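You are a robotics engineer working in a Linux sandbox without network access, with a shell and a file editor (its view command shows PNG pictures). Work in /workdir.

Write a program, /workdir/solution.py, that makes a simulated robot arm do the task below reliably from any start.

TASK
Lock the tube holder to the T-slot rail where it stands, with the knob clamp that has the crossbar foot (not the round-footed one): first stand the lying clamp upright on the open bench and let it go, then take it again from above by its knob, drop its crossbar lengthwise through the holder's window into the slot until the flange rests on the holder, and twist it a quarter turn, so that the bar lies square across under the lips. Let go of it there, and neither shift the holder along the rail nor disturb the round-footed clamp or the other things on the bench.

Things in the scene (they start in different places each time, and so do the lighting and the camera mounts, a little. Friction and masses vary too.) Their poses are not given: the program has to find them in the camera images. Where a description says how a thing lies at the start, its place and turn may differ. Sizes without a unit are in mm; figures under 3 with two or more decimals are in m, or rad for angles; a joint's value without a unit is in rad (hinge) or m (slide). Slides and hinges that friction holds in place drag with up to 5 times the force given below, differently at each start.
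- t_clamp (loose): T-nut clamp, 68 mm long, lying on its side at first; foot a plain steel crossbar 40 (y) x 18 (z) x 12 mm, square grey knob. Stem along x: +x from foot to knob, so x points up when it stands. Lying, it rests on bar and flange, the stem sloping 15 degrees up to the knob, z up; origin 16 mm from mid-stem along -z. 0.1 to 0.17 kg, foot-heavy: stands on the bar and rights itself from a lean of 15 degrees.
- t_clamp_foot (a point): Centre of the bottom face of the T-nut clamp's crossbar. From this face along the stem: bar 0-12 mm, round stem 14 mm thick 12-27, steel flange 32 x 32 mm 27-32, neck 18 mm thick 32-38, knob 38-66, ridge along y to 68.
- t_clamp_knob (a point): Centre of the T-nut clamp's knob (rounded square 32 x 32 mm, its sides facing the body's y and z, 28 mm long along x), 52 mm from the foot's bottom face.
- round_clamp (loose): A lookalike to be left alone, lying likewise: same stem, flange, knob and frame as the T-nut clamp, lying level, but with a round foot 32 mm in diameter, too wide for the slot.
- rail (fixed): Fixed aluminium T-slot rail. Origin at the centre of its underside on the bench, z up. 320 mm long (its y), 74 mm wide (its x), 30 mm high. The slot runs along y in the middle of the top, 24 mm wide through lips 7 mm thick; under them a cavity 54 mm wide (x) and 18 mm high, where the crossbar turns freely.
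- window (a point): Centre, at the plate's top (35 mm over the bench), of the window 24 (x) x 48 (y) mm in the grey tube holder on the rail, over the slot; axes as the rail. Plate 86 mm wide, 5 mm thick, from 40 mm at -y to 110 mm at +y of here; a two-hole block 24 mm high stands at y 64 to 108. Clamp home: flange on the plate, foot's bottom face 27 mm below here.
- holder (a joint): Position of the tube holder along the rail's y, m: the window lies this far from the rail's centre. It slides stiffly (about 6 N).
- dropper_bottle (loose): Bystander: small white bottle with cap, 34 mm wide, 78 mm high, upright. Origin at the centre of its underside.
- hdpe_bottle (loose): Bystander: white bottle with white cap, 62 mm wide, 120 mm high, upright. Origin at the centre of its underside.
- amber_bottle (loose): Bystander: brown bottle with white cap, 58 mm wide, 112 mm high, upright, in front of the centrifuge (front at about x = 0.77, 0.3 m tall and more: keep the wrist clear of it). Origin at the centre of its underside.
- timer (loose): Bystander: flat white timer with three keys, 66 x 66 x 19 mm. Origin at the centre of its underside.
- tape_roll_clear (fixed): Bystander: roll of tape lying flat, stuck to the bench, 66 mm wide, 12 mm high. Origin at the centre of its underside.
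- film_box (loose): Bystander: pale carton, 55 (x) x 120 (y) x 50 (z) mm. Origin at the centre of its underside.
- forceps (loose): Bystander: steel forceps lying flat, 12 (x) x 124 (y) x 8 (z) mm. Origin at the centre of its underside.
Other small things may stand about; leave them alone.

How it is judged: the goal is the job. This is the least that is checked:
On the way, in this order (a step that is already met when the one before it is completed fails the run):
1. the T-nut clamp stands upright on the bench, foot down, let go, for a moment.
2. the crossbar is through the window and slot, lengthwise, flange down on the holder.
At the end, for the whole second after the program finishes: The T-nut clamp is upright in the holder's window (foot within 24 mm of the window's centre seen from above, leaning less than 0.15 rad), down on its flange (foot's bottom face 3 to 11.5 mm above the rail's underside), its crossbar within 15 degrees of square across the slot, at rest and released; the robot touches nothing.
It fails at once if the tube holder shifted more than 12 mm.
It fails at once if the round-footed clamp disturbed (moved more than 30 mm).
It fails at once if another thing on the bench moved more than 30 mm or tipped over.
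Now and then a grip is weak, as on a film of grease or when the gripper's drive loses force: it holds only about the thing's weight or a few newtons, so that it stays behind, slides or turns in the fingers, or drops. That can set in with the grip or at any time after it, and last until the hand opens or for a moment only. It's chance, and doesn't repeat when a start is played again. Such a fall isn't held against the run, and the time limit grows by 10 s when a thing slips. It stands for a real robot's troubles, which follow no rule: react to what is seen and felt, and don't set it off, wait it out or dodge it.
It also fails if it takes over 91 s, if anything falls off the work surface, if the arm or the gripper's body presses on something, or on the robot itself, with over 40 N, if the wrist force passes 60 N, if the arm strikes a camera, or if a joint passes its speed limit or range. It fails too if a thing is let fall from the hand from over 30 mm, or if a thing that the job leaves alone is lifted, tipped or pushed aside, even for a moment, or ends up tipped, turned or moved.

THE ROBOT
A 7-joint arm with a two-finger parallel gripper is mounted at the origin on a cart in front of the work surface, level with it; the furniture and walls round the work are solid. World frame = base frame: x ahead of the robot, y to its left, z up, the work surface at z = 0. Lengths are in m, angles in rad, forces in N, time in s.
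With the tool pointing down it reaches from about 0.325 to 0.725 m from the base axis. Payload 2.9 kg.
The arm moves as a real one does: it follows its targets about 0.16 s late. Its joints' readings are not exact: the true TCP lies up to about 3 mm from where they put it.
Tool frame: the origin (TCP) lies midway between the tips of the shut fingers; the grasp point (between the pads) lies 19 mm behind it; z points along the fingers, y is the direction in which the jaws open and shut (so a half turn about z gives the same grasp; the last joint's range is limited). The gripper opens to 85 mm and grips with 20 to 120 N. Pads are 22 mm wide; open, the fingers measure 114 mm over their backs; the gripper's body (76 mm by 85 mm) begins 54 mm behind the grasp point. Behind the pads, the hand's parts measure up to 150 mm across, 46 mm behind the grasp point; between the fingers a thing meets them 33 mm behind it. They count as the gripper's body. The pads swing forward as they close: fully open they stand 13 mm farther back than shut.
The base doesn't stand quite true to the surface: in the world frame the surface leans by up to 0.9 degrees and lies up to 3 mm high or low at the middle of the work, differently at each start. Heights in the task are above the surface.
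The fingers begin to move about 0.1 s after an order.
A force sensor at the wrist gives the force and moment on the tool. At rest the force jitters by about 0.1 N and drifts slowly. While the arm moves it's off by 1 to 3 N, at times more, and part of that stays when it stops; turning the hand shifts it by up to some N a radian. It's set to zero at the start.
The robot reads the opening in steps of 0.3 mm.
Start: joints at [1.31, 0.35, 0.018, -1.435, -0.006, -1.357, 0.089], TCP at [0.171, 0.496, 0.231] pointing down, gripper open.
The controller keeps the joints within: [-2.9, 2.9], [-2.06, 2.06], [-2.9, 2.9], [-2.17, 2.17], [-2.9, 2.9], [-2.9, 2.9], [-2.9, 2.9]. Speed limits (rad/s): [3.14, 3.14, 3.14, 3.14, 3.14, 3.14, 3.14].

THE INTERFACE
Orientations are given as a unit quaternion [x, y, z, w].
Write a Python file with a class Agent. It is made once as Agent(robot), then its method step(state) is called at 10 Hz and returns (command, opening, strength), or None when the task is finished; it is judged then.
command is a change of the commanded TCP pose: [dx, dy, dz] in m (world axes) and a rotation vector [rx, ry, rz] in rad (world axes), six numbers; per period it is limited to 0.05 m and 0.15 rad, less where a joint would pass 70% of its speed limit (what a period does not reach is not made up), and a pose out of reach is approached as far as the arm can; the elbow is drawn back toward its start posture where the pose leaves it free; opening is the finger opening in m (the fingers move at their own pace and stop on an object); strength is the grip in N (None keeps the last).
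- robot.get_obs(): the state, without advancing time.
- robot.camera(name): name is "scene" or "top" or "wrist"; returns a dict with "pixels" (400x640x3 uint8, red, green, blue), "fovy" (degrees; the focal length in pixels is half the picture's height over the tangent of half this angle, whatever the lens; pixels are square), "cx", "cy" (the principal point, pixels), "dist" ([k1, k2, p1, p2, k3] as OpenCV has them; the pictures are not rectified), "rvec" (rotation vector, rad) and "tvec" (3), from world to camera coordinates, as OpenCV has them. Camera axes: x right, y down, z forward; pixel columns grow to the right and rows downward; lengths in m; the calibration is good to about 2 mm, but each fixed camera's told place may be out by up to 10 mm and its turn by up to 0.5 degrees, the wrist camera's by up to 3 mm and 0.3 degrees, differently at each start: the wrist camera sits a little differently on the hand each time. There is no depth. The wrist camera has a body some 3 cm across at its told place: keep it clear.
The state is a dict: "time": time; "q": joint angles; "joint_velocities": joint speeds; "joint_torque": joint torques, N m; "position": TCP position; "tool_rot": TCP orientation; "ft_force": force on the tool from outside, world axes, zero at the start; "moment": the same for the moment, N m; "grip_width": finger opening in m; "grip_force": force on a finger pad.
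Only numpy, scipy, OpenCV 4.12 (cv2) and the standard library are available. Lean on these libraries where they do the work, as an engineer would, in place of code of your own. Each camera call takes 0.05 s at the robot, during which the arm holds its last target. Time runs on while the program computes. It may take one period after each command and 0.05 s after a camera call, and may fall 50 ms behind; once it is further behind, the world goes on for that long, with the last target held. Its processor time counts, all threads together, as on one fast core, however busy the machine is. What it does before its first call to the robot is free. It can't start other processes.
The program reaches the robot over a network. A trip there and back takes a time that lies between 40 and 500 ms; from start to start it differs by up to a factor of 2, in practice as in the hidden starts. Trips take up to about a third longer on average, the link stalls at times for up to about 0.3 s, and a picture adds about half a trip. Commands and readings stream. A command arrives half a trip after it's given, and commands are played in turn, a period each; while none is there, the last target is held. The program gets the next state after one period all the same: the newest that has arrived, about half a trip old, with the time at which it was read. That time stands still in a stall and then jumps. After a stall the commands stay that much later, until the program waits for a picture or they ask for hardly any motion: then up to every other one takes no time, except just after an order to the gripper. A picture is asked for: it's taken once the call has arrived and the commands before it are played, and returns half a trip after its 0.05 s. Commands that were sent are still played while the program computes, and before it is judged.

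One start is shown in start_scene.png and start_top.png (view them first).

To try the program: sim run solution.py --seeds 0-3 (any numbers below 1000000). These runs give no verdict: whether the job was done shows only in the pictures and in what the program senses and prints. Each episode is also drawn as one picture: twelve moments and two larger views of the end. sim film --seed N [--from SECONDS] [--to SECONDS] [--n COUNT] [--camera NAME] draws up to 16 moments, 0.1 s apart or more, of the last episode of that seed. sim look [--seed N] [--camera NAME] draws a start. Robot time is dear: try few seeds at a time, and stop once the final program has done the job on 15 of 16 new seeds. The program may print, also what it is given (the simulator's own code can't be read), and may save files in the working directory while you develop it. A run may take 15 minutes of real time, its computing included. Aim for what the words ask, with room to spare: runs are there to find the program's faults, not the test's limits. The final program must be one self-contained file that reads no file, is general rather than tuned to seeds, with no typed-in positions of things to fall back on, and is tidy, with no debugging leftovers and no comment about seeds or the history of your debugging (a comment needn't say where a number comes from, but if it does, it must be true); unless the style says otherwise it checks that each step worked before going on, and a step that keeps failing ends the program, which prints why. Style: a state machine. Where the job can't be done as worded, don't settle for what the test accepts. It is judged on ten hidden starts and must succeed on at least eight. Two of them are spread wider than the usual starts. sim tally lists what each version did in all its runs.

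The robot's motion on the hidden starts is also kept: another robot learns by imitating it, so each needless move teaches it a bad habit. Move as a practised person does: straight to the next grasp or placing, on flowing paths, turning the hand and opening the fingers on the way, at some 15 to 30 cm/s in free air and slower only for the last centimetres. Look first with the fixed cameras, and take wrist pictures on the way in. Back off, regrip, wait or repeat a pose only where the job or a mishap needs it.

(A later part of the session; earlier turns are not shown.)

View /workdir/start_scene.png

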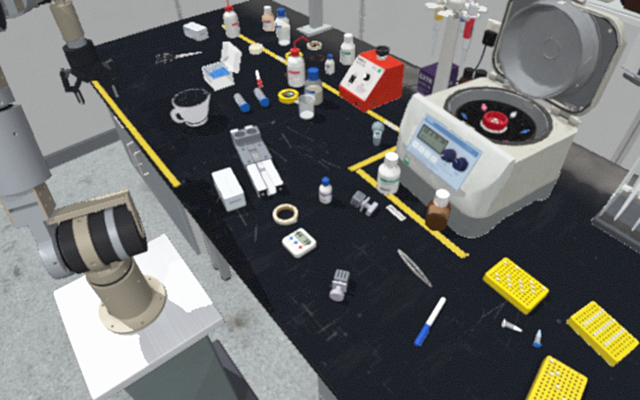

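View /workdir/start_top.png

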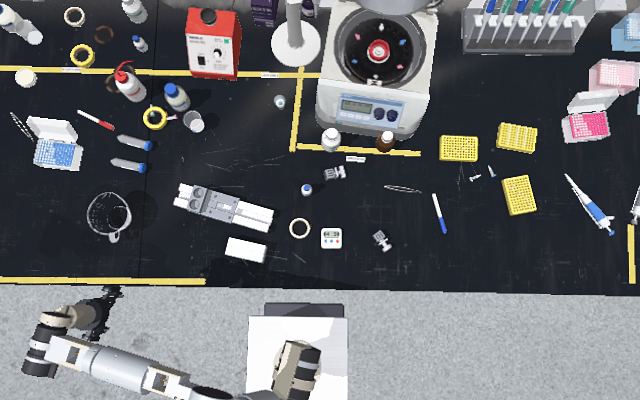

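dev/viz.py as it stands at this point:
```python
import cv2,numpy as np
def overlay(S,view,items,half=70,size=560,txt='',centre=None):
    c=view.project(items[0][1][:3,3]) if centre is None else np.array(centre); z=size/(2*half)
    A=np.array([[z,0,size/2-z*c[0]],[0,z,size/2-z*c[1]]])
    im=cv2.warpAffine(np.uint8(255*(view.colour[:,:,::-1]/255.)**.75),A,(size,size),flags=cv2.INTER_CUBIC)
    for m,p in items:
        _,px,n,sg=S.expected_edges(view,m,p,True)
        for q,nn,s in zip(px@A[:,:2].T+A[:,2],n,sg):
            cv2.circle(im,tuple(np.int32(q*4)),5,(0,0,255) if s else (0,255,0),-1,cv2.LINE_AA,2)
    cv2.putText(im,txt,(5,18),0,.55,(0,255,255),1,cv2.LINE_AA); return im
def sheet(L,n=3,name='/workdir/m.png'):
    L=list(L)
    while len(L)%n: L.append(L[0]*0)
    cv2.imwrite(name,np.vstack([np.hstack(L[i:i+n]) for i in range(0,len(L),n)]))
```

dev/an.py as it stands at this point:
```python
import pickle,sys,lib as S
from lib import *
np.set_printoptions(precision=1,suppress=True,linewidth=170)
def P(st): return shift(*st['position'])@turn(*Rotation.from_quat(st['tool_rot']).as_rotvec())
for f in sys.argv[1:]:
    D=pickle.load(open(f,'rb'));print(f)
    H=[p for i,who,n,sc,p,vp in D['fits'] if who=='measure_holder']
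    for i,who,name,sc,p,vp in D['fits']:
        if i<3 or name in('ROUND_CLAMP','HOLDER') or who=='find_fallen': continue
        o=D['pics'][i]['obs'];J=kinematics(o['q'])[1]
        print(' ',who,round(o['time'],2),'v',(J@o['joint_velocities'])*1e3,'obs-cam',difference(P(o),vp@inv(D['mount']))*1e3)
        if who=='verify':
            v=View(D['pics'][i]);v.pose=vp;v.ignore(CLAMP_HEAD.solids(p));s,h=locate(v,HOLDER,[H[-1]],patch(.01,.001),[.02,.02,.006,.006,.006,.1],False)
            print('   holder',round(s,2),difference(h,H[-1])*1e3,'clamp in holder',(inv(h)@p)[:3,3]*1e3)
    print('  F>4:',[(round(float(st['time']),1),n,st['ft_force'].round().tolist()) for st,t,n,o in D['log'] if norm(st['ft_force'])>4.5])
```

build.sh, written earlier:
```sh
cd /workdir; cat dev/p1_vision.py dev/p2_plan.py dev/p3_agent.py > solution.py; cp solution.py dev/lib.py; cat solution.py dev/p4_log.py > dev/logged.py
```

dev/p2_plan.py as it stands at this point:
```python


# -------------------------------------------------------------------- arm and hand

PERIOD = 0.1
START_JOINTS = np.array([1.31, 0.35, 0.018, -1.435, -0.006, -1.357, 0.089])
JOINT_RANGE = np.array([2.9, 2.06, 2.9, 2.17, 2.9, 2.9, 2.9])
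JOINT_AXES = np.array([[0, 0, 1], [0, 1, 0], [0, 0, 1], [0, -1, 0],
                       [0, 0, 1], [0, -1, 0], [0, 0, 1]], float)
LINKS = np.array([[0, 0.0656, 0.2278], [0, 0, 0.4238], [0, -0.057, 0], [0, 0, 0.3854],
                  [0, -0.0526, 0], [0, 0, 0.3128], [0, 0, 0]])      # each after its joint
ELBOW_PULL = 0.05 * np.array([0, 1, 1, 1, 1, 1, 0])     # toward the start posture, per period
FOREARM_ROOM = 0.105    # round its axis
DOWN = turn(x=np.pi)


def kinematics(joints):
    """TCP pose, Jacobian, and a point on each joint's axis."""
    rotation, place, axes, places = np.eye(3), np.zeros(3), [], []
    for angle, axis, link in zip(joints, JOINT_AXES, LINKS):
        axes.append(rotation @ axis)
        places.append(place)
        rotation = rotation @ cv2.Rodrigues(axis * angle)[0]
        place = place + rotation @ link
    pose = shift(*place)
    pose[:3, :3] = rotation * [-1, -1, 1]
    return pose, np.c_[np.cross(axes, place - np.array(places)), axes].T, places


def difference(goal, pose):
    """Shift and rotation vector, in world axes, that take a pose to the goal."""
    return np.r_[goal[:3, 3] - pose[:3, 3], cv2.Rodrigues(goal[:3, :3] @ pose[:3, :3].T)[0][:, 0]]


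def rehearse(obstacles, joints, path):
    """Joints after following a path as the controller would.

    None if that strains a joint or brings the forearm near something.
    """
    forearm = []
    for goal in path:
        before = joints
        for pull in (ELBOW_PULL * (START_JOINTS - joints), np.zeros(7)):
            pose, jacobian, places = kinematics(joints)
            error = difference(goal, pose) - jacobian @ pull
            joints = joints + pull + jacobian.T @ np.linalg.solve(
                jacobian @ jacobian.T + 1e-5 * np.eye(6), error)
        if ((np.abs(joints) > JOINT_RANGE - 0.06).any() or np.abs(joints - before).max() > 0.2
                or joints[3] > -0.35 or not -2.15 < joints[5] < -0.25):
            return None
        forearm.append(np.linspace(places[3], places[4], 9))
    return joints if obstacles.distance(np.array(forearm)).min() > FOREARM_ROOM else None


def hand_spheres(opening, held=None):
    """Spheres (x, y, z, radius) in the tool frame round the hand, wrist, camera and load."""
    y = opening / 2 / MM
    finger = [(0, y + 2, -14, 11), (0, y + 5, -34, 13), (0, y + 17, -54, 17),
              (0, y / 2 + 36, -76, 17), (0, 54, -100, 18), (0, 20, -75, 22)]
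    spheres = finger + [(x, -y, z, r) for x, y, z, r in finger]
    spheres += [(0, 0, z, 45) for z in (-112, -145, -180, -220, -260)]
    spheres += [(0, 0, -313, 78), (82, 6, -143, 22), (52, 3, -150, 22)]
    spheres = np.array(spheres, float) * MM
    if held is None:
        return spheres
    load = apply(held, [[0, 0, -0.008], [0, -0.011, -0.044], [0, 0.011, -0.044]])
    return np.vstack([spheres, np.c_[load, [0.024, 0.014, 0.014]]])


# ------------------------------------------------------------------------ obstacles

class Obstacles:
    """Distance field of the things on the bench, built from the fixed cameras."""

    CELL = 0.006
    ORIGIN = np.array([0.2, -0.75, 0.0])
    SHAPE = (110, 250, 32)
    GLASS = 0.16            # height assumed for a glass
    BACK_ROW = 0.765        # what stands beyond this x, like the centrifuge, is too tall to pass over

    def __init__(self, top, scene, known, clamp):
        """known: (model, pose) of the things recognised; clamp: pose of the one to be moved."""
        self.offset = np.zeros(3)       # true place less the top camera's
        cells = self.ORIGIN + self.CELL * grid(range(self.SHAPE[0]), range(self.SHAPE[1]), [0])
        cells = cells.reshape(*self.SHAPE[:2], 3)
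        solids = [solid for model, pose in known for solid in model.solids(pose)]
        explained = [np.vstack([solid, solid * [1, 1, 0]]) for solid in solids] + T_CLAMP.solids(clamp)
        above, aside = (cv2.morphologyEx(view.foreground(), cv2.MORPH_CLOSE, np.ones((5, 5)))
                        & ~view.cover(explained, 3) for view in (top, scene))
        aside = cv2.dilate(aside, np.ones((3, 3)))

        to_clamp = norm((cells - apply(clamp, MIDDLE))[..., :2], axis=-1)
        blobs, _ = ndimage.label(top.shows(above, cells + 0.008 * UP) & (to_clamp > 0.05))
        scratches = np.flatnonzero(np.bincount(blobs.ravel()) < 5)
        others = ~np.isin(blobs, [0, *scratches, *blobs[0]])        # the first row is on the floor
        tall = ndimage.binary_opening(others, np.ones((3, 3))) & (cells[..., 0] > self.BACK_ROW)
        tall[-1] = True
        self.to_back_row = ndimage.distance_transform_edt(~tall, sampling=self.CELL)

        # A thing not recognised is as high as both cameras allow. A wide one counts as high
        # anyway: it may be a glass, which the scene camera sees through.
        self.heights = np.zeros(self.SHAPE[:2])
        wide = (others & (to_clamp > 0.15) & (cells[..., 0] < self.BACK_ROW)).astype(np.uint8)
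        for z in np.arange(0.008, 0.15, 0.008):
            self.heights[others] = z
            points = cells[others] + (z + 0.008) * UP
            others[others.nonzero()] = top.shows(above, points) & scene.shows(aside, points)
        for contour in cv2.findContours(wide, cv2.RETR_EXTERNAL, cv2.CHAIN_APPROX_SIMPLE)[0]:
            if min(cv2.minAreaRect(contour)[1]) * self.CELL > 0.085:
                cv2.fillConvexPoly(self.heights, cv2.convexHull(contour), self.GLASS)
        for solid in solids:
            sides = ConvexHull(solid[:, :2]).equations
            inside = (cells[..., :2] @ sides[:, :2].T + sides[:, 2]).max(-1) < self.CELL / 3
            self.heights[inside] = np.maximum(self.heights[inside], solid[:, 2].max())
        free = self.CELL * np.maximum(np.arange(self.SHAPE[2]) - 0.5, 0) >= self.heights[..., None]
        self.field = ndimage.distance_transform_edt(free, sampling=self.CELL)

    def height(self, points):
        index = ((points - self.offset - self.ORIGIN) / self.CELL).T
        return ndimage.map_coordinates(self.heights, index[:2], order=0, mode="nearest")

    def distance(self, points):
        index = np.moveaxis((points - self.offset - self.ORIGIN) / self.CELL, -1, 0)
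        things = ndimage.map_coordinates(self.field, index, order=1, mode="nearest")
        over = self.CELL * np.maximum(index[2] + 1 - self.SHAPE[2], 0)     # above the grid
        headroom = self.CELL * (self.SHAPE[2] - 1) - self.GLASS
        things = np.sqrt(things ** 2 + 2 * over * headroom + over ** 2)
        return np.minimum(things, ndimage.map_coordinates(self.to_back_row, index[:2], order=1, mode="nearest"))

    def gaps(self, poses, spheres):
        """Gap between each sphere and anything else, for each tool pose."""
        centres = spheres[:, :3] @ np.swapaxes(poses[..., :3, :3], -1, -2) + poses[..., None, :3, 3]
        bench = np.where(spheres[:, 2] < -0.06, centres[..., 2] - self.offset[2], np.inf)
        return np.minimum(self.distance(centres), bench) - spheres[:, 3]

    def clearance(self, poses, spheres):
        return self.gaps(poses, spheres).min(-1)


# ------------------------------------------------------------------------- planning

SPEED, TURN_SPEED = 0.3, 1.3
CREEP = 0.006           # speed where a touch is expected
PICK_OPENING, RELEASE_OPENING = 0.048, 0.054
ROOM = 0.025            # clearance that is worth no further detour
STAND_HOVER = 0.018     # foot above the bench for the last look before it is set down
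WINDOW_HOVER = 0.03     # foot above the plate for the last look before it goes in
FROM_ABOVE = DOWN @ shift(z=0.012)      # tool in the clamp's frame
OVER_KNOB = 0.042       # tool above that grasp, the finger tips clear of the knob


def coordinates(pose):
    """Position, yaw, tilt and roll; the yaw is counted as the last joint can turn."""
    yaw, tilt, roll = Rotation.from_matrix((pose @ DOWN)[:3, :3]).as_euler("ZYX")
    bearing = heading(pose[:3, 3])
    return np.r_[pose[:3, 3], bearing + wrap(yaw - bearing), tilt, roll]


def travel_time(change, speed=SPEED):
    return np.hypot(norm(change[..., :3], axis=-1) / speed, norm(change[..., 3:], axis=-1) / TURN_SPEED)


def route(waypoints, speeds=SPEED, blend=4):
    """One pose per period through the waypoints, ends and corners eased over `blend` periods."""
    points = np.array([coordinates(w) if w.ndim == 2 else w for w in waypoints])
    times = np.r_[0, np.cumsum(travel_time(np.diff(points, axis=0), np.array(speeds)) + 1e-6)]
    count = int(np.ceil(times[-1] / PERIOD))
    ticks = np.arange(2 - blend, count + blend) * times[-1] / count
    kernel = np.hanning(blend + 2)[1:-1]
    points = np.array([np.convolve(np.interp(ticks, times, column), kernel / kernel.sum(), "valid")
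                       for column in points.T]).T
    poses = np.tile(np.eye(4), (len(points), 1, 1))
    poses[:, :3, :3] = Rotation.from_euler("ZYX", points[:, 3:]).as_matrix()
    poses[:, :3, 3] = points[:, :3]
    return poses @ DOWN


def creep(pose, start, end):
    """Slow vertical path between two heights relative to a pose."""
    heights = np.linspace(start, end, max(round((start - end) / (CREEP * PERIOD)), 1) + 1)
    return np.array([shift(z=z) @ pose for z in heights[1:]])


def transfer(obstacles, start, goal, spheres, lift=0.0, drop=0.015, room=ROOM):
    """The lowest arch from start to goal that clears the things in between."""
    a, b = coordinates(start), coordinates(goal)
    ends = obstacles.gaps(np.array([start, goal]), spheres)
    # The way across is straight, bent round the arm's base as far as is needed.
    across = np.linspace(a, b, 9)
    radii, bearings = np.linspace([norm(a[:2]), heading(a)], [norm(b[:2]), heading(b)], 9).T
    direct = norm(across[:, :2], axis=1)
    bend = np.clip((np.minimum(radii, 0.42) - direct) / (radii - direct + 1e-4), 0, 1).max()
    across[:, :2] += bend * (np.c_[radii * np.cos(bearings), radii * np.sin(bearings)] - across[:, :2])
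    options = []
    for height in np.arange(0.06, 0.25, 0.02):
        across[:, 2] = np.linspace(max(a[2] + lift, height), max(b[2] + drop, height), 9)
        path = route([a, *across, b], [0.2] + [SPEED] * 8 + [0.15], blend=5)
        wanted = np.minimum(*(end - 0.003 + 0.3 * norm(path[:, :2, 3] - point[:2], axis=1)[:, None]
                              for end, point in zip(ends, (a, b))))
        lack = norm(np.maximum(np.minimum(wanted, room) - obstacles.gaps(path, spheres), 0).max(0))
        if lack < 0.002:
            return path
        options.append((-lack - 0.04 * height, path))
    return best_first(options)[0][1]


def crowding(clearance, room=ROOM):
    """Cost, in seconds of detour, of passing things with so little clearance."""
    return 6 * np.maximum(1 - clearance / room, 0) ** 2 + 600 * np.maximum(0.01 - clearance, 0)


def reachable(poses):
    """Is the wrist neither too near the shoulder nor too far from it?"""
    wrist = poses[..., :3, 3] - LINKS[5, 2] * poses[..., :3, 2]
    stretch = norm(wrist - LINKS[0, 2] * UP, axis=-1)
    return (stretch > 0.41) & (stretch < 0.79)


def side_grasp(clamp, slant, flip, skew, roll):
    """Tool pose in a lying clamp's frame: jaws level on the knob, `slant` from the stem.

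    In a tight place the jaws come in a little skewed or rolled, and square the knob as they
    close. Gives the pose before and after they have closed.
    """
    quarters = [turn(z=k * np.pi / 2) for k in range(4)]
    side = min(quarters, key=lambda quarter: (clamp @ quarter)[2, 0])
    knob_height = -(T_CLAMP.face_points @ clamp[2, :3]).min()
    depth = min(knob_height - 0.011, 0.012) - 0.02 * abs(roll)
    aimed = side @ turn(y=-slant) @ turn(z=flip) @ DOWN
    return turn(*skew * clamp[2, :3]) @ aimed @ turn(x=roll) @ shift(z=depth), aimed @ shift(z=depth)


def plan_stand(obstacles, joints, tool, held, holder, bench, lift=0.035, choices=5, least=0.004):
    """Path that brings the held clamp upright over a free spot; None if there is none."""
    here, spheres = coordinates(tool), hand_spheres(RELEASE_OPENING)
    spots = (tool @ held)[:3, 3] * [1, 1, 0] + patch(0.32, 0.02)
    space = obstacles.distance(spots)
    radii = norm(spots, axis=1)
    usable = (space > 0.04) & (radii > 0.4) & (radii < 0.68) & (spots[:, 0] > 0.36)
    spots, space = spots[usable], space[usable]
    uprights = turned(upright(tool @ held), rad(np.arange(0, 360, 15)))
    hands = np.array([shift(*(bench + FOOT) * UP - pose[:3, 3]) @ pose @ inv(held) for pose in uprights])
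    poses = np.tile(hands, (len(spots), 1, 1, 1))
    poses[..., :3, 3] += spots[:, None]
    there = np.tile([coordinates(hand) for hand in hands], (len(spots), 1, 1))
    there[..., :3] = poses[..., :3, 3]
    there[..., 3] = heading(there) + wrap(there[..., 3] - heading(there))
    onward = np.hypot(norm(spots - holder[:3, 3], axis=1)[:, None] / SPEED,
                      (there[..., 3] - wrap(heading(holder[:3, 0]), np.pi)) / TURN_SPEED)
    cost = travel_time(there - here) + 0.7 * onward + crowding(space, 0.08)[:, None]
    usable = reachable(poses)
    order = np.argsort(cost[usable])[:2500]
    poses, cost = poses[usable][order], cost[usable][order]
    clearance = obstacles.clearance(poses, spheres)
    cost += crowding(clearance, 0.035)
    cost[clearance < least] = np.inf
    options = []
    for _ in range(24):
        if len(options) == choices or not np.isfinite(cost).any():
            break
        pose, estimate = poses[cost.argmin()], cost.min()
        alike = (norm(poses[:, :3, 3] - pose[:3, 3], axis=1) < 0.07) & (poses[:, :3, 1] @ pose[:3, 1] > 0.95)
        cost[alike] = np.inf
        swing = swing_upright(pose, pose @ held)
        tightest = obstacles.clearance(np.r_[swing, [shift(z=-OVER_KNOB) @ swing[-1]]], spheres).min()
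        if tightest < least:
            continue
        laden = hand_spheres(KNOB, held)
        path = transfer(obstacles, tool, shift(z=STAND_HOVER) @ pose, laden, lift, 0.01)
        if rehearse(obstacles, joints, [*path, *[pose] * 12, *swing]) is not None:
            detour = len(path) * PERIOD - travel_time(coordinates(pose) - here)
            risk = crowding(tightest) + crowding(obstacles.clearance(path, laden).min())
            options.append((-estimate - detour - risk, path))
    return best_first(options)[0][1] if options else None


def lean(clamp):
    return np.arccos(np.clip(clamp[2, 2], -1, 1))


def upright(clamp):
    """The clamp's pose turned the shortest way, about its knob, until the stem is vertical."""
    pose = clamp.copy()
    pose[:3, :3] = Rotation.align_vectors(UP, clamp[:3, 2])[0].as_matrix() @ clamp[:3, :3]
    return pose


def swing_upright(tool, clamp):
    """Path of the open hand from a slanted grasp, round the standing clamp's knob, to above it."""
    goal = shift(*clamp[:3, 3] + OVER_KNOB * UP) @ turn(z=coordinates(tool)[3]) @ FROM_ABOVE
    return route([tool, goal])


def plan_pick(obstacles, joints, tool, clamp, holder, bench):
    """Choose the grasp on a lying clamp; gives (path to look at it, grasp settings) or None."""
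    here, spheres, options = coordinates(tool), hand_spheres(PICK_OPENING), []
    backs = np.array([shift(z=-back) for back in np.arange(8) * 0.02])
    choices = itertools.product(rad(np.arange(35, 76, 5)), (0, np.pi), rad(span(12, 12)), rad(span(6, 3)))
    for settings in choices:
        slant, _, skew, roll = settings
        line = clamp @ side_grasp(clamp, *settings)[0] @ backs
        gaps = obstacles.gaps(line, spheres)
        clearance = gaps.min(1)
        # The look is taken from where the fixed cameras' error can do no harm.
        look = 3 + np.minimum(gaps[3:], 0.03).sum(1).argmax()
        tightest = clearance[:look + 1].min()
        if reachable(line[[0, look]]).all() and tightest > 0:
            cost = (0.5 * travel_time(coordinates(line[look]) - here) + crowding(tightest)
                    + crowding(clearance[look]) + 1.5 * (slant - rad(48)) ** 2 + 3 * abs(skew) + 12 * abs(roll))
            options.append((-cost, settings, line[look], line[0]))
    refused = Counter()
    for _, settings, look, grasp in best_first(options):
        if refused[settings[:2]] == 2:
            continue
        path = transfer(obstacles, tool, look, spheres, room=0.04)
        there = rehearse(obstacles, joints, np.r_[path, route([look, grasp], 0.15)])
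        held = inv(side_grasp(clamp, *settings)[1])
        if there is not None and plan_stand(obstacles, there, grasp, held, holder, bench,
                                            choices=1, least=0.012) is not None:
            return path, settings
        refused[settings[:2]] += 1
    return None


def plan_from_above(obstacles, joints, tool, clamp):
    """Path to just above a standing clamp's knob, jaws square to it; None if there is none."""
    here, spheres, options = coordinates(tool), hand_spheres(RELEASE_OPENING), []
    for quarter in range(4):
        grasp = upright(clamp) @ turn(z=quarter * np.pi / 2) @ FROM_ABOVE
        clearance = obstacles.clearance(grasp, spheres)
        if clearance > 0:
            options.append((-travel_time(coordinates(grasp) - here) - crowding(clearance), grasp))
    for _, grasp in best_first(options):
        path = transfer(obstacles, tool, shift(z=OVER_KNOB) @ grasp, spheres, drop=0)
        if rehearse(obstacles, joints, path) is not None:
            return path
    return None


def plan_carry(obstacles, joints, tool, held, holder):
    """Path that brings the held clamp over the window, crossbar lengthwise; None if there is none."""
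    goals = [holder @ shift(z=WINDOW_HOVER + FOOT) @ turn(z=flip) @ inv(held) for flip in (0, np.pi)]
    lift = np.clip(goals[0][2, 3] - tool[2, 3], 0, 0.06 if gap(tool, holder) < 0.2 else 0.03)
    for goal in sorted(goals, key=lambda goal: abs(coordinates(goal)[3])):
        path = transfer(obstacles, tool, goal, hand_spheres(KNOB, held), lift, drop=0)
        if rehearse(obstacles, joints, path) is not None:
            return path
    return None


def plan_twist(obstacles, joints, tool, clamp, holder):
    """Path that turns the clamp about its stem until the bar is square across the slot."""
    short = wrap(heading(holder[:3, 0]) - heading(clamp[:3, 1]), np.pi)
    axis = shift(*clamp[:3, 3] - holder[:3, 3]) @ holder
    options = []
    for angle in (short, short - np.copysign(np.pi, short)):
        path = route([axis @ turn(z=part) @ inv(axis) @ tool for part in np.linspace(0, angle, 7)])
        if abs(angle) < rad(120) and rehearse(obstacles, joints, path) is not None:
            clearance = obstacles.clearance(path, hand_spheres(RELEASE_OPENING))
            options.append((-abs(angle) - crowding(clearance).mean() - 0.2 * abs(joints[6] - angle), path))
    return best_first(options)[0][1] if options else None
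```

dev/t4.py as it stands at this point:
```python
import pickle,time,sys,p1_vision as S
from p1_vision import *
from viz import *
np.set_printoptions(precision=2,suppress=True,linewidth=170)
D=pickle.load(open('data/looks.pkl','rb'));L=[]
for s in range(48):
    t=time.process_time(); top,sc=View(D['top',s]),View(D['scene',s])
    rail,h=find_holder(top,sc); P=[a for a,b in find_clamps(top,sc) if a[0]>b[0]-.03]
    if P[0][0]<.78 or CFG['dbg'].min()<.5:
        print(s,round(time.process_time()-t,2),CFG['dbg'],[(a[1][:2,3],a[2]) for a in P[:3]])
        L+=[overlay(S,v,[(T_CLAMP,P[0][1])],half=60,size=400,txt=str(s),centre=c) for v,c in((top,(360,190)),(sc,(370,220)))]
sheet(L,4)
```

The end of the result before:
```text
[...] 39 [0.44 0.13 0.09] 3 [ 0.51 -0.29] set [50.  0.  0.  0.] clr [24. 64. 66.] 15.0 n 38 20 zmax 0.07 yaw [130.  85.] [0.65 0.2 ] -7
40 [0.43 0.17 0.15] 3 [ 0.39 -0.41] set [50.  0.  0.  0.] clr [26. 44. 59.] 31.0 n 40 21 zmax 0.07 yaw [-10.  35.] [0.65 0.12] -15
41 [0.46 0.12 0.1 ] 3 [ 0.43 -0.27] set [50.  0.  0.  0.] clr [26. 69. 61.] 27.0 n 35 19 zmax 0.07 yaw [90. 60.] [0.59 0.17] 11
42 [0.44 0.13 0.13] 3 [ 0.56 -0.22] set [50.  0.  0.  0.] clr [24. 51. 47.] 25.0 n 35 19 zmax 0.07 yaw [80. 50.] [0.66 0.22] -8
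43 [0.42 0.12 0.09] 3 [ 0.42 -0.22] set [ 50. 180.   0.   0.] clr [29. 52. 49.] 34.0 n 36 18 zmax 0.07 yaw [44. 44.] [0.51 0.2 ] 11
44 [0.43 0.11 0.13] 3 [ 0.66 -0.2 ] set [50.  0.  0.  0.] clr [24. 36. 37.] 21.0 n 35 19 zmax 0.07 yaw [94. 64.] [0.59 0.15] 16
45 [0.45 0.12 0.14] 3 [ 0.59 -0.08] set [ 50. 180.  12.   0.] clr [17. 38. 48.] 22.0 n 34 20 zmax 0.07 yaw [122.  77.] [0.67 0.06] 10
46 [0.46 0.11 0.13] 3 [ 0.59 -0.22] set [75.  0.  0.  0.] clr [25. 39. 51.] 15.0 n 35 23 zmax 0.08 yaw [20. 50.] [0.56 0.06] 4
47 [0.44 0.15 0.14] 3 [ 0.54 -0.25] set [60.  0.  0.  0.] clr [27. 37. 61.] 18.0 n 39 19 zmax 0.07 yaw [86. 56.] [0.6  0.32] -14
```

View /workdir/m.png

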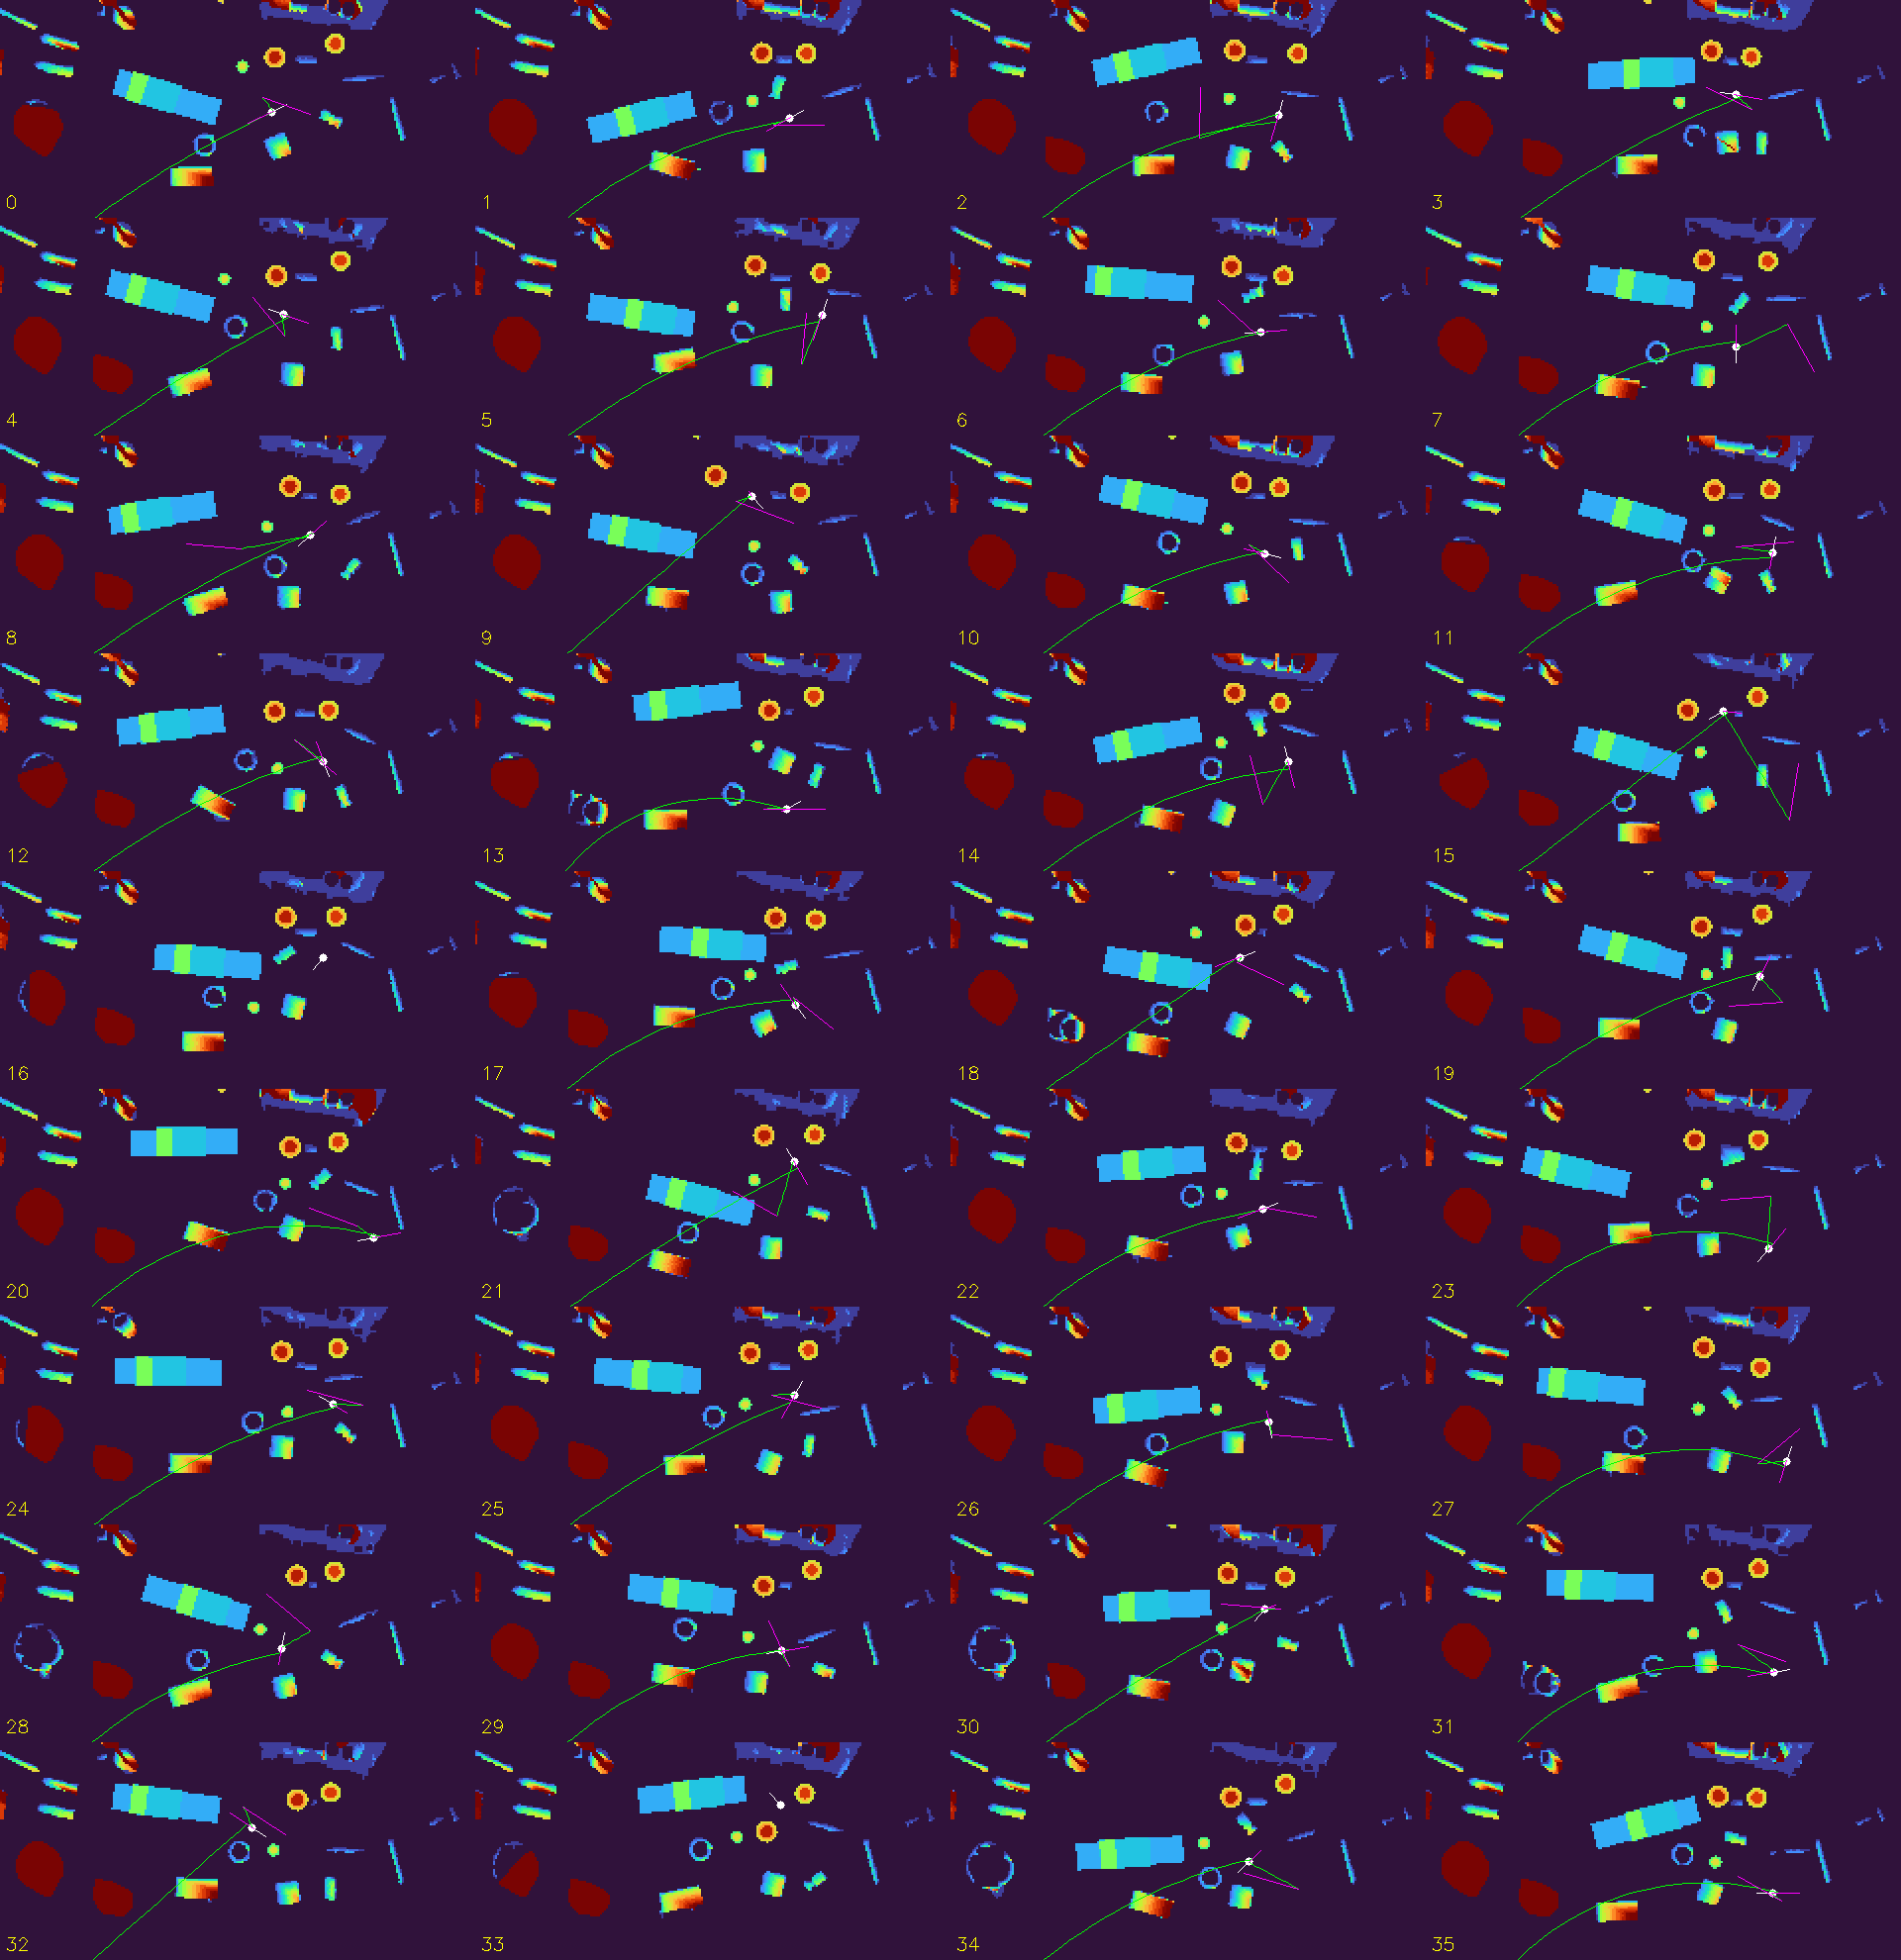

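```bash
cd /workdir; python3 - <<'E'
def rep(a,b):
    global s
    assert a in s,a
    s=s.replace(a,b)
s=open('dev/p2_plan.py').read()
rep("FOREARM_ROOM = 0.105    #","FOREARM_ROOM = 0.08     #")
rep('''places[4], 9))
    return joints if obstacles.distance(np.array(forearm)).min() > FOREARM_ROOM else None''','''places[4], 9)[:7])
    forearm = np.array(forearm)
    room = min(obstacles.distance(forearm).min(), forearm[:, :6, 2].min() - Obstacles.GLASS)
    return joints if room > FOREARM_ROOM else None''')
rep("or brings the forearm near something.","or brings the forearm near something or as low as a glass.")
rep('''        wide = (others & (to_clamp > 0.15) & (cells[..., 0] < self.BACK_ROW)).astype(np.uint8)
''','''        wide = ndimage.binary_dilation(others, np.ones((3, 3))) & (to_clamp > 0.15)
        wide = (wide & (cells[..., 0] < self.BACK_ROW)).astype(np.uint8)
''')
rep("self.CELL > 0.085","self.CELL > 0.1")
open('dev/p2_plan.py','w').write(s)
E
sh dev/build.sh; cat > dev/t8.py <<'E'
import os;os.environ['OPENBLAS_NUM_THREADS']='1'
import pickle,time,sys,multiprocessing as mp
from lib import *
np.set_printoptions(precision=2,suppress=True,linewidth=170)
D=pickle.load(open('data/looks.pkl','rb'))
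def one(s):
    top,sc=View(D['top',s]),View(D['scene',s]);rail,h=find_holder(top,sc);c0=find_clamps(top,sc,h)[0]
    ob=Obstacles(top,sc,[(RAIL,rail),(HOLDER,h)]+find_bottles(top,sc),c0);R=[];tool=kinematics(START_JOINTS)[0]
    for k,m in enumerate(turned(c0@shift(*MIDDLE),rad(np.arange(0,360,60)))):
        c=m@inv(shift(*MIDDLE));t=time.process_time();r=plan_pick(ob,START_JOINTS,tool,c,h,0);t=time.process_time()-t;tag=f'{s} {k} {c[:2,3]} {np.degrees(heading(c[:3,2])):.0f} t {t:.1f}'
        if r is None: print(tag,'NOPICK');continue
        p1,st=r;g,g2=side_grasp(c,*st);g=c@g;held=inv(g2);q=rehearse(ob,START_JOINTS,[*p1,*[p1[-1]]*4,*route([p1[-1],g],.12),*[g]*5])
        if q is None: print(tag,'dwell');continue
        p2=plan_stand(ob,q,g,held,h,0)
        if p2 is None: print(tag,'NOSTAND');continue
        d=shift(z=-STAND_HOVER)@p2[-1];sw=swing_upright(d,d@held);e=shift(z=-OVER_KNOB)@sw[-1];q=rehearse(ob,q,[*p2,*[d]*20,*sw,*route([sw[-1],e],.1),*[e]*8])
        if q is None: print(tag,'dwell2');continue
        h2=inv(e)@d@held;p3=plan_carry(ob,q,e,h2,h)
        if p3 is None: print(tag,'NOCARRY');continue
        f=shift(z=-.057)@p3[-1];q=rehearse(ob,q,[*p3,*route([p3[-1],f],.02)]);p4=plan_twist(ob,q,f,f@h2,h)
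        if p4 is None: print(tag,'NOTWIST');continue
        cl=np.array([ob.clearance(p,sp).min() for p,sp in((p1,hand_spheres(.048)),(g,hand_spheres(.048)),(p2,hand_spheres(KNOB,held)),(sw,hand_spheres(.054)),(p3,hand_spheres(KNOB,h2)))])*1e3
        if cl.min()<8 or cl[0]<18 or t>2: print(tag,np.degrees(st),cl.round(),len(p1),len(p2),len(p3))
        R.append(np.r_[cl,len(p1),len(p2),len(p3),p2[:,2,3].max(),p3[:,2,3].max(),t])
    return R,cv2.applyColorMap(np.uint8(np.clip(ob.heights/.16,0,1)*255),cv2.COLORMAP_TURBO)[::-1,::-1]
O=mp.Pool(4).map(one,range(48));R=np.array(sum([o[0] for o in O],[]));print(len(R),'\n',np.percentile(R,[2,10,50,90,98],axis=0))
from viz import *;sheet([o[1] for o in O],6)
E
python3 dev/t8.py
```

View /workdir/m.png

```text
18 4 [ 0.62 -0.15] -10 t 0.2 NOSTAND
32 2 [ 0.57 -0.03] 176 t 0.5 NOSTAND
43 5 [ 0.42 -0.21] 164 t 0.4 dwell
44 4 [ 0.68 -0.23] -26 t 0.8 [ 70.   0. -12.   6.] [ 5.  2.  5. 36. 23.] 39 37 37
21 2 [ 0.67 -0.22] -30 t 0.8 [70.  0.  0.  3.] [17. 12. 13. 34. 23.] 39 27 31
23 3 [ 0.34 -0.27] 140 t 0.3 NOPICK
33 0 [ 0.67 -0.18] -134 t 0.8 NOPICK
33 1 [ 0.68 -0.18] -74 t 1.4 NOPICK
33 2 [ 0.7  -0.17] -14 t 0.3 [ 75.   0. -12.   3.] [10.  3.  7. 17. 23.] 37 44 28
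47 1 [ 0.53 -0.26] 146 t 0.1 NOSTAND
281 
 [[21.   10.14 10.25 23.89 23.   30.   18.   18.    0.07  0.12  0.1 ]
 [32.37 14.88 15.12 28.11 23.   32.   18.   21.    0.07  0.12  0.11]
 [40.96 26.97 26.93 36.59 23.   36.   19.   27.    0.07  0.14  0.12]
 [46.77 58.07 42.5  51.72 23.   41.   25.   33.    0.07  0.16  0.23]
 [51.46 60.2  58.79 58.62 23.   45.   33.8  36.4   0.14  0.18  0.95]]
```

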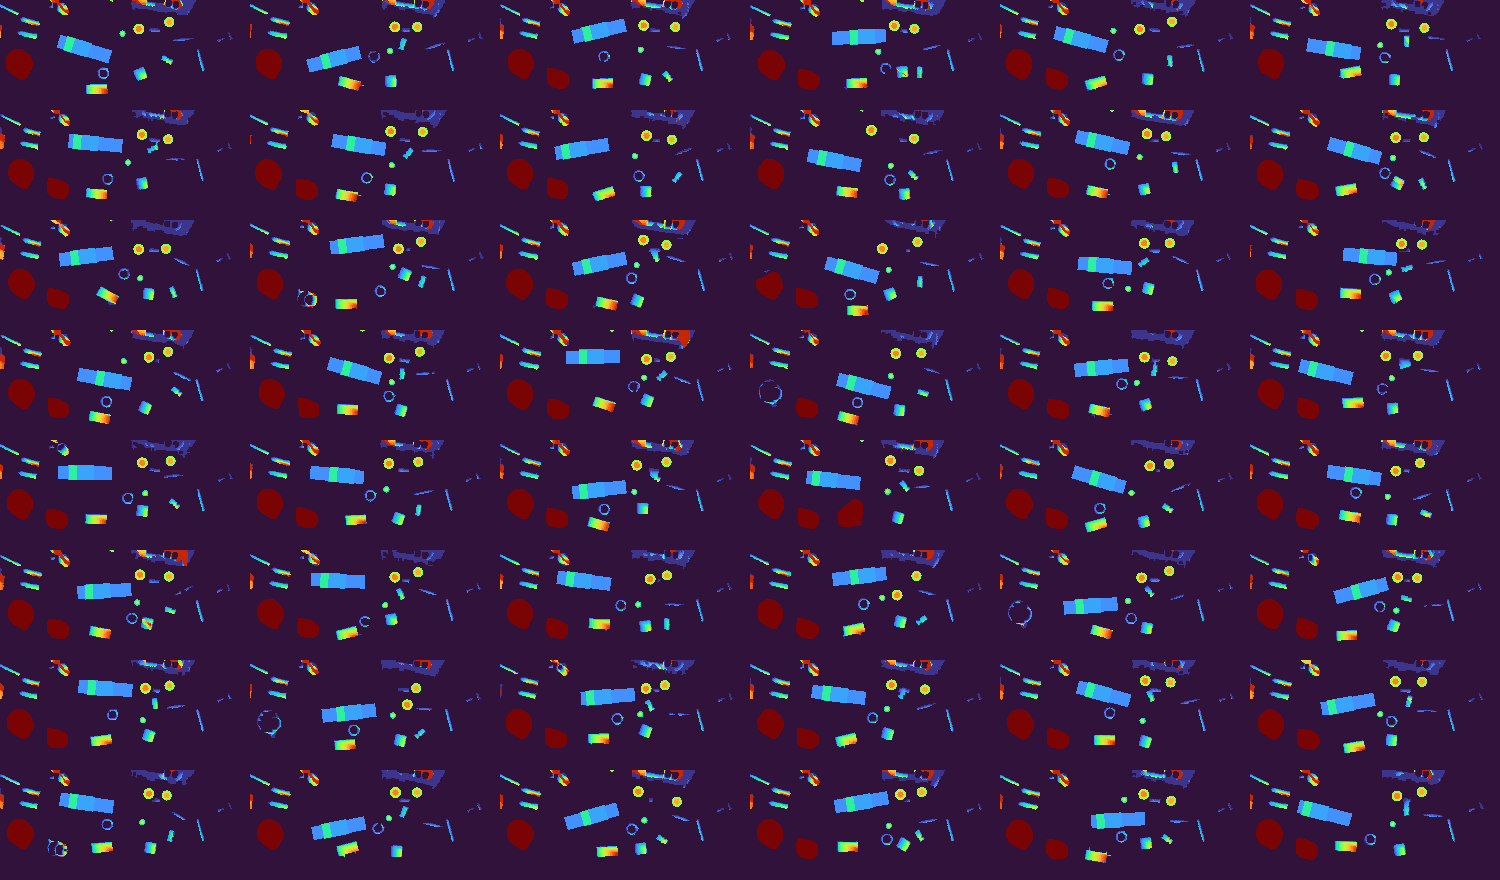

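```bash
cd /workdir; python3 - <<'E'
def rep(a,b):
    global s
    assert a in s,a
    s=s.replace(a,b)
s=open('dev/p2_plan.py').read()
rep("JOINT_RANGE = np.array([2.9, 2.06, 2.9, 2.17, 2.9, 2.9, 2.9])","""# Short of the joints' stops, a stretched elbow, and a straight or folded wrist.
JOINT_LOW = np.array([-2.8, -2.0, -2.8, -2.12, -2.8, -2.15, -2.8])
JOINT_HIGH = np.array([2.8, 2.0, 2.8, -0.35, 2.8, -0.25, 2.8])""")
rep('''    forearm = []
''','''    low, high = np.minimum(JOINT_LOW, joints - 0.04), np.maximum(JOINT_HIGH, joints + 0.04)
    forearm = []
''')
rep('''        if ((np.abs(joints) > JOINT_RANGE - 0.06).any() or np.abs(joints - before).max() > 0.2
                or joints[3] > -0.35 or not -2.15 < joints[5] < -0.25):''','''        if ((joints < low) | (joints > high) | (np.abs(joints - before) > 0.2)).any():''')
a=s.index("def reachable");b=s.index("def side_grasp")
s=s[:a]+'''def reachable(poses):
    """Quick test of tool poses against the limits in rehearse, taking the elbow as straight up."""
    shoulder, upper, fore = LINKS[0, 2] * UP, LINKS[1, 2], LINKS[3, 2]
    wrist = poses[..., :3, 3] - LINKS[5, 2] * poses[..., :3, 2]
    stretch = norm(wrist - shoulder, axis=-1)
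    at_wrist = np.arccos(np.clip((stretch ** 2 + fore ** 2 - upper ** 2) / (2 * stretch * fore), -1, 1))
    dip, bearing = at_wrist - np.arcsin((wrist - shoulder)[..., 2] / stretch), heading(wrist)
    forearm = np.stack([np.cos(dip) * np.cos(bearing), np.cos(dip) * np.sin(bearing), -np.sin(dip)], -1)
    bend = -np.arccos((forearm * poses[..., :3, 2]).sum(-1))
    high = wrist[..., 2] + 3 / 8 * fore * np.sin(dip) > Obstacles.GLASS + FOREARM_ROOM + 0.005
    return (stretch > 0.397) & (stretch < 0.79) & (bend > JOINT_LOW[5]) & (bend < JOINT_HIGH[5]) & high


'''+s[b:]
rep("np.r_[path, route([look, grasp], 0.15)])","[*path, *route([look, grasp], 0.08), *[grasp] * 5])")
rep("least=0.012","least=0.009");rep("self.CELL > 0.1","self.CELL > 0.092")
open('dev/p2_plan.py','w').write(s)
E
sh dev/build.sh; python3 dev/t8.py; mv data/r*.pkl data/old; sim run dev/logged.py --seeds 33,13,23; sim tally | tail -2; python3 dev/an.py data/r*.pkl | grep -v obs-cam
```

```text
286 
 [[25.49  9.91 10.   14.8  23.   30.   18.   18.    0.07  0.12  0.11]
 [33.16 14.3  14.86 21.85 23.   32.   18.   20.    0.07  0.12  0.12]
 [41.23 26.87 26.91 36.31 23.   36.   19.   27.    0.07  0.14  0.14]
 [46.67 58.07 42.75 51.87 23.   41.   25.5  33.    0.08  0.16  0.22]
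 [51.44 60.2  55.22 58.15 23.   44.3  36.   36.3   0.14  0.18  0.73]]
seed 33: ran (29.82 s, 1.55 s of it while the program computed)
  peaks (forces smoothed over 0.04 s; joint_speed as a share of its limit): {'wrist_N': 14.29, 'joint_speed': 0.44}
  printed:
    0.0 approach [70.  0. 12. -3.]
        measure_lying T_CLAMP 0.70 [ 665.2 -178.2   15. ] lean 74.8 bar -47.6
        as_round ROUND_CLAMP 0.41 [ 667.6 -176.3   15.7] lean 90.1 bar -48.1
    6.4 pick 
    8.5 turn_upright 
        measure_held T_CLAMP 0.81 [404.6 -78.1  70.4] lean 10.8 bar -23.1
        held change [ 0.7 -0.  -1.8] [ 3.4 -0.6 10.4] at [  0.7  -0.  -12.1]
    12.2 set_down 
        felt True foot [405.8 -76.9  -2.2] bench -7.2 seat 0.7
        regrasp T_CLAMP 0.78 [408.8 -75.3  49.1] lean 0.5 bar -23.8
    15.7 regrasp 
    17.8 carry 
    21.0 insert 
        measure_held T_CLAMP 0.76 [704.6  36.8 113.1] lean 0.8 bar 97.4
        held change [0.  0.1 1. ] [-0.1  0.6  0.1] at [  0.    0.1 -11. ]
        measure_holder HOLDER 0.58 [700.   36.4  28.6] lean 0.2 bar 96.1
        felt True foot [699.9  36.4   0.3] bench -2.2 seat 1.6
    25.3 twist 
    27.2 verify 
        verify CLAMP_HEAD 0.84 [700.9  45.6  55.6] lean 2.0 bar -174.5
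    Locked: the crossbar is 0.6 degrees from square
    28.0 end 
    /workdir/data/r1893246.pkl
seed 13: stopped at 23.12 s: joint 7 passed its speed limit (23.12 s, 0.74 s of it while the program computed)
  peaks (forces smoothed over 0.04 s; joint_speed as a share of its limit): {'wrist_N': 8.6, 'joint_speed': 1.44}
  printed:
    0.0 approach [65.  0.  0.  0.]
        measure_lying T_CLAMP 0.86 [ 380.6 -196.3   20.6] lean 74.7 bar -150.1
        as_round ROUND_CLAMP 0.49 [ 382.2 -199.2   18.3] lean 90.0 bar -150.1
    4.9 pick 
    6.8 turn_upright 
        measure_held T_CLAMP 0.77 [ 397.  -162.8   65.4] lean 2.7 bar 165.0
        held change [-2.  -0.1  2.6] [ 0.4 -0.2  0.8] at [-2.  -0.1 -8.9]
    8.7 set_down 
        felt True foot [ 400.9 -154.9   -1.8] bench -1.6 seat 6.3
        regrasp T_CLAMP 0.81 [ 400.5 -153.9   50.3] lean 0.4 bar 164.4
    12.5 regrasp 
    14.3 carry 
    16.9 insert 
        measure_held T_CLAMP 0.74 [702.5 109.3 117.6] lean 0.6 bar 97.8
        held change [-0.9  0.1  0.3] [-0.7 -0.2  0.1] at [ -0.9   0.1 -11.7]
        measure_holder HOLDER 0.56 [701.9 111.   31.1] lean 0.2 bar 97.3
        felt True foot [701.8 111.    3.2] bench -1.8 seat 4.1
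    21.8 twist 
seed 23: ran (27.51 s, 0.96 s of it while the program computed)
  peaks (forces smoothed over 0.04 s; joint_speed as a share of its limit): {'wrist_N': 15.46, 'joint_speed': 0.59}
  printed:
    0.0 approach [50.  0.  0.  0.]
        measure_lying T_CLAMP 0.81 [ 367.  -294.    24.2] lean 75.1 bar 51.0
        as_round ROUND_CLAMP 0.47 [ 362.5 -290.2   22.9] lean 89.9 bar 52.5
    5.8 pick 
    7.7 turn_upright 
        measure_held T_CLAMP 0.80 [ 524.7 -288.1   68.2] lean 2.7 bar 6.6
        held change [-1.6  0.   2.6] [ 0.2 -0.4  0.3] at [-1.6  0.  -8.6]
    9.9 set_down 
        felt True foot [ 527.1 -294.9    2.6] bench 2.0 seat 10.0
        regrasp T_CLAMP 0.83 [ 527.  -292.7   53.2] lean 0.1 bar 5.1
    13.1 regrasp 
    14.8 carry 
    18.4 insert 
        measure_held T_CLAMP 0.77 [604.8 288.1 122. ] lean 0.4 bar 75.7
        held change [0.3 0.1 0.2] [-0.3 -0.2  0.3] at [  0.3   0.1 -11.8]
        measure_holder HOLDER 0.61 [595.1 295.1  33.5] lean 0.4 bar 75.8
        felt True foot [595.  295.    5.1] bench 2.6 seat 6.5
    23.0 twist 
    24.9 verify 
        verify CLAMP_HEAD 0.80 [595.9 290.7  55.9] lean 3.6 bar 164.8
    Locked: the crossbar is 1.0 degrees from square
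    25.8 end 
    /workdir/data/r1892802.pkl
seed 13 drawn, picture: /workdir/pics/film_16_13.png
seed 23 drawn, picture: /workdir/pics/film_16_23.png
seed 33 drawn, picture: /workdir/pics/film_16_33.png
3 run
version 8, dev/logged.py: 3 runs, on seeds 13,23,33; peak wrist force 16 N, highest fall 0 mm, largest shift of a thing to be left alone 0 mm
The program as it stands hasn't run.
data/r1892802.pkl
   holder 0.66 [ 0.7 -0.5 -0.4 -8.8 -0.6  1.9] clamp in holder [ 1.1 -4.1 22.8]
  F>4: [(11.6, 'set_down', [-1.0, 1.0, 5.0]), (11.7, 'set_down', [-2.0, 1.0, 7.0]), (11.8, 'set_down', [-1.0, 1.0, 8.0]), (11.9, 'set_down', [-1.0, 0.0, 7.0]), (14.9, 'carry', [-1.0, 0.0, 6.0]), (15.0, 'carry', [-1.0, 0.0, 7.0]), (15.1, 'carry', [-1.0, 0.0, 8.0]), (15.2, 'carry', [-1.0, 1.0, 9.0]), (23.0, 'twist', [-1.0, 0.0, 7.0]), (23.1, 'twist', [-1.0, 0.0, 9.0]), (23.2, 'twist', [-0.0, 0.0, 10.0]), (23.3, 'twist', [-0.0, 0.0, 10.0]), (23.4, 'twist', [1.0, 1.0, 8.0]), (23.5, 'twist', [1.0, 1.0, 5.0]), (23.6, 'twist', [0.0, 1.0, 5.0]), (23.7, 'twist', [-0.0, -0.0, 7.0]), (23.9, 'twist', [-1.0, -2.0, 5.0]), (24.0, 'twist', [-1.0, -2.0, 5.0]), (24.1, 'twist', [-2.0, -1.0, 7.0]), (24.2, 'twist', [-2.0, -1.0, 13.0]), (24.3, 'twist', [-3.0, -0.0, 15.0]), (24.3, 'twist', [-2.0, -2.0, 15.0]), (24.5, 'twist', [-2.0, -0.0, 14.0]), (24.6, 'twist', [-1.0, -1.0, 15.0]), (24.7, 'twist', [-1.0, -1.0, 14.0]), (24.8, 'twist', [-1.0, -1.0, 14.0]), (24.9, 'verify', [-0.0, -1.0, 14.0]), (25.0, 'verify', [-0.0, -1.0, 14.0]), (25.1, 'verify', [-0.0, -1.0, 14.0]), (25.2, 'verify', [-1.0, -0.0, 14.0])]
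data/r1893246.pkl
   holder 0.62 [ 0.1 -0.5  0.2 -0.2  3.7  0.4] clamp in holder [ 1.7  9.6 26.8]
  F>4: [(8.5, 'turn_upright', [-0.0, -0.0, 5.0]), (8.8, 'turn_upright', [-0.0, -0.0, 14.0]), (8.9, 'turn_upright', [-0.0, -1.0, 14.0]), (9.0, 'turn_upright', [0.0, -1.0, 10.0]), (13.9, 'set_down', [2.0, -0.0, 4.0]), (14.0, 'set_down', [2.0, 1.0, 7.0]), (14.1, 'set_down', [2.0, 2.0, 8.0]), (14.2, 'set_down', [2.0, 2.0, 8.0]), (14.3, 'set_down', [2.0, 2.0, 7.0]), (17.8, 'carry', [0.0, -0.0, 6.0]), (17.9, 'carry', [1.0, -0.0, 7.0]), (18.0, 'carry', [1.0, -0.0, 8.0]), (18.1, 'carry', [0.0, -0.0, 8.0]), (25.3, 'twist', [-2.0, 0.0, 7.0]), (25.4, 'twist', [-1.0, -0.0, 8.0]), (25.5, 'twist', [-1.0, 0.0, 7.0]), (25.6, 'twist', [1.0, -0.0, 7.0]), (25.7, 'twist', [1.0, -0.0, 6.0]), (26.4, 'twist', [0.0, -0.0, 5.0]), (26.5, 'twist', [1.0, 2.0, 10.0]), (26.6, 'twist', [-0.0, 2.0, 10.0]), (26.7, 'twist', [-0.0, 2.0, 11.0]), (26.8, 'twist', [1.0, 2.0, 11.0]), (26.9, 'twist', [0.0, 1.0, 11.0]), (27.0, 'twist', [0.0, 2.0, 10.0]), (27.1, 'twist', [0.0, 1.0, 10.0]), (27.2, 'verify', [0.0, 2.0, 10.0]), (27.3, 'verify', [0.0, 1.0, 10.0]), (27.4, 'verify', [-0.0, 3.0, 11.0])]
```

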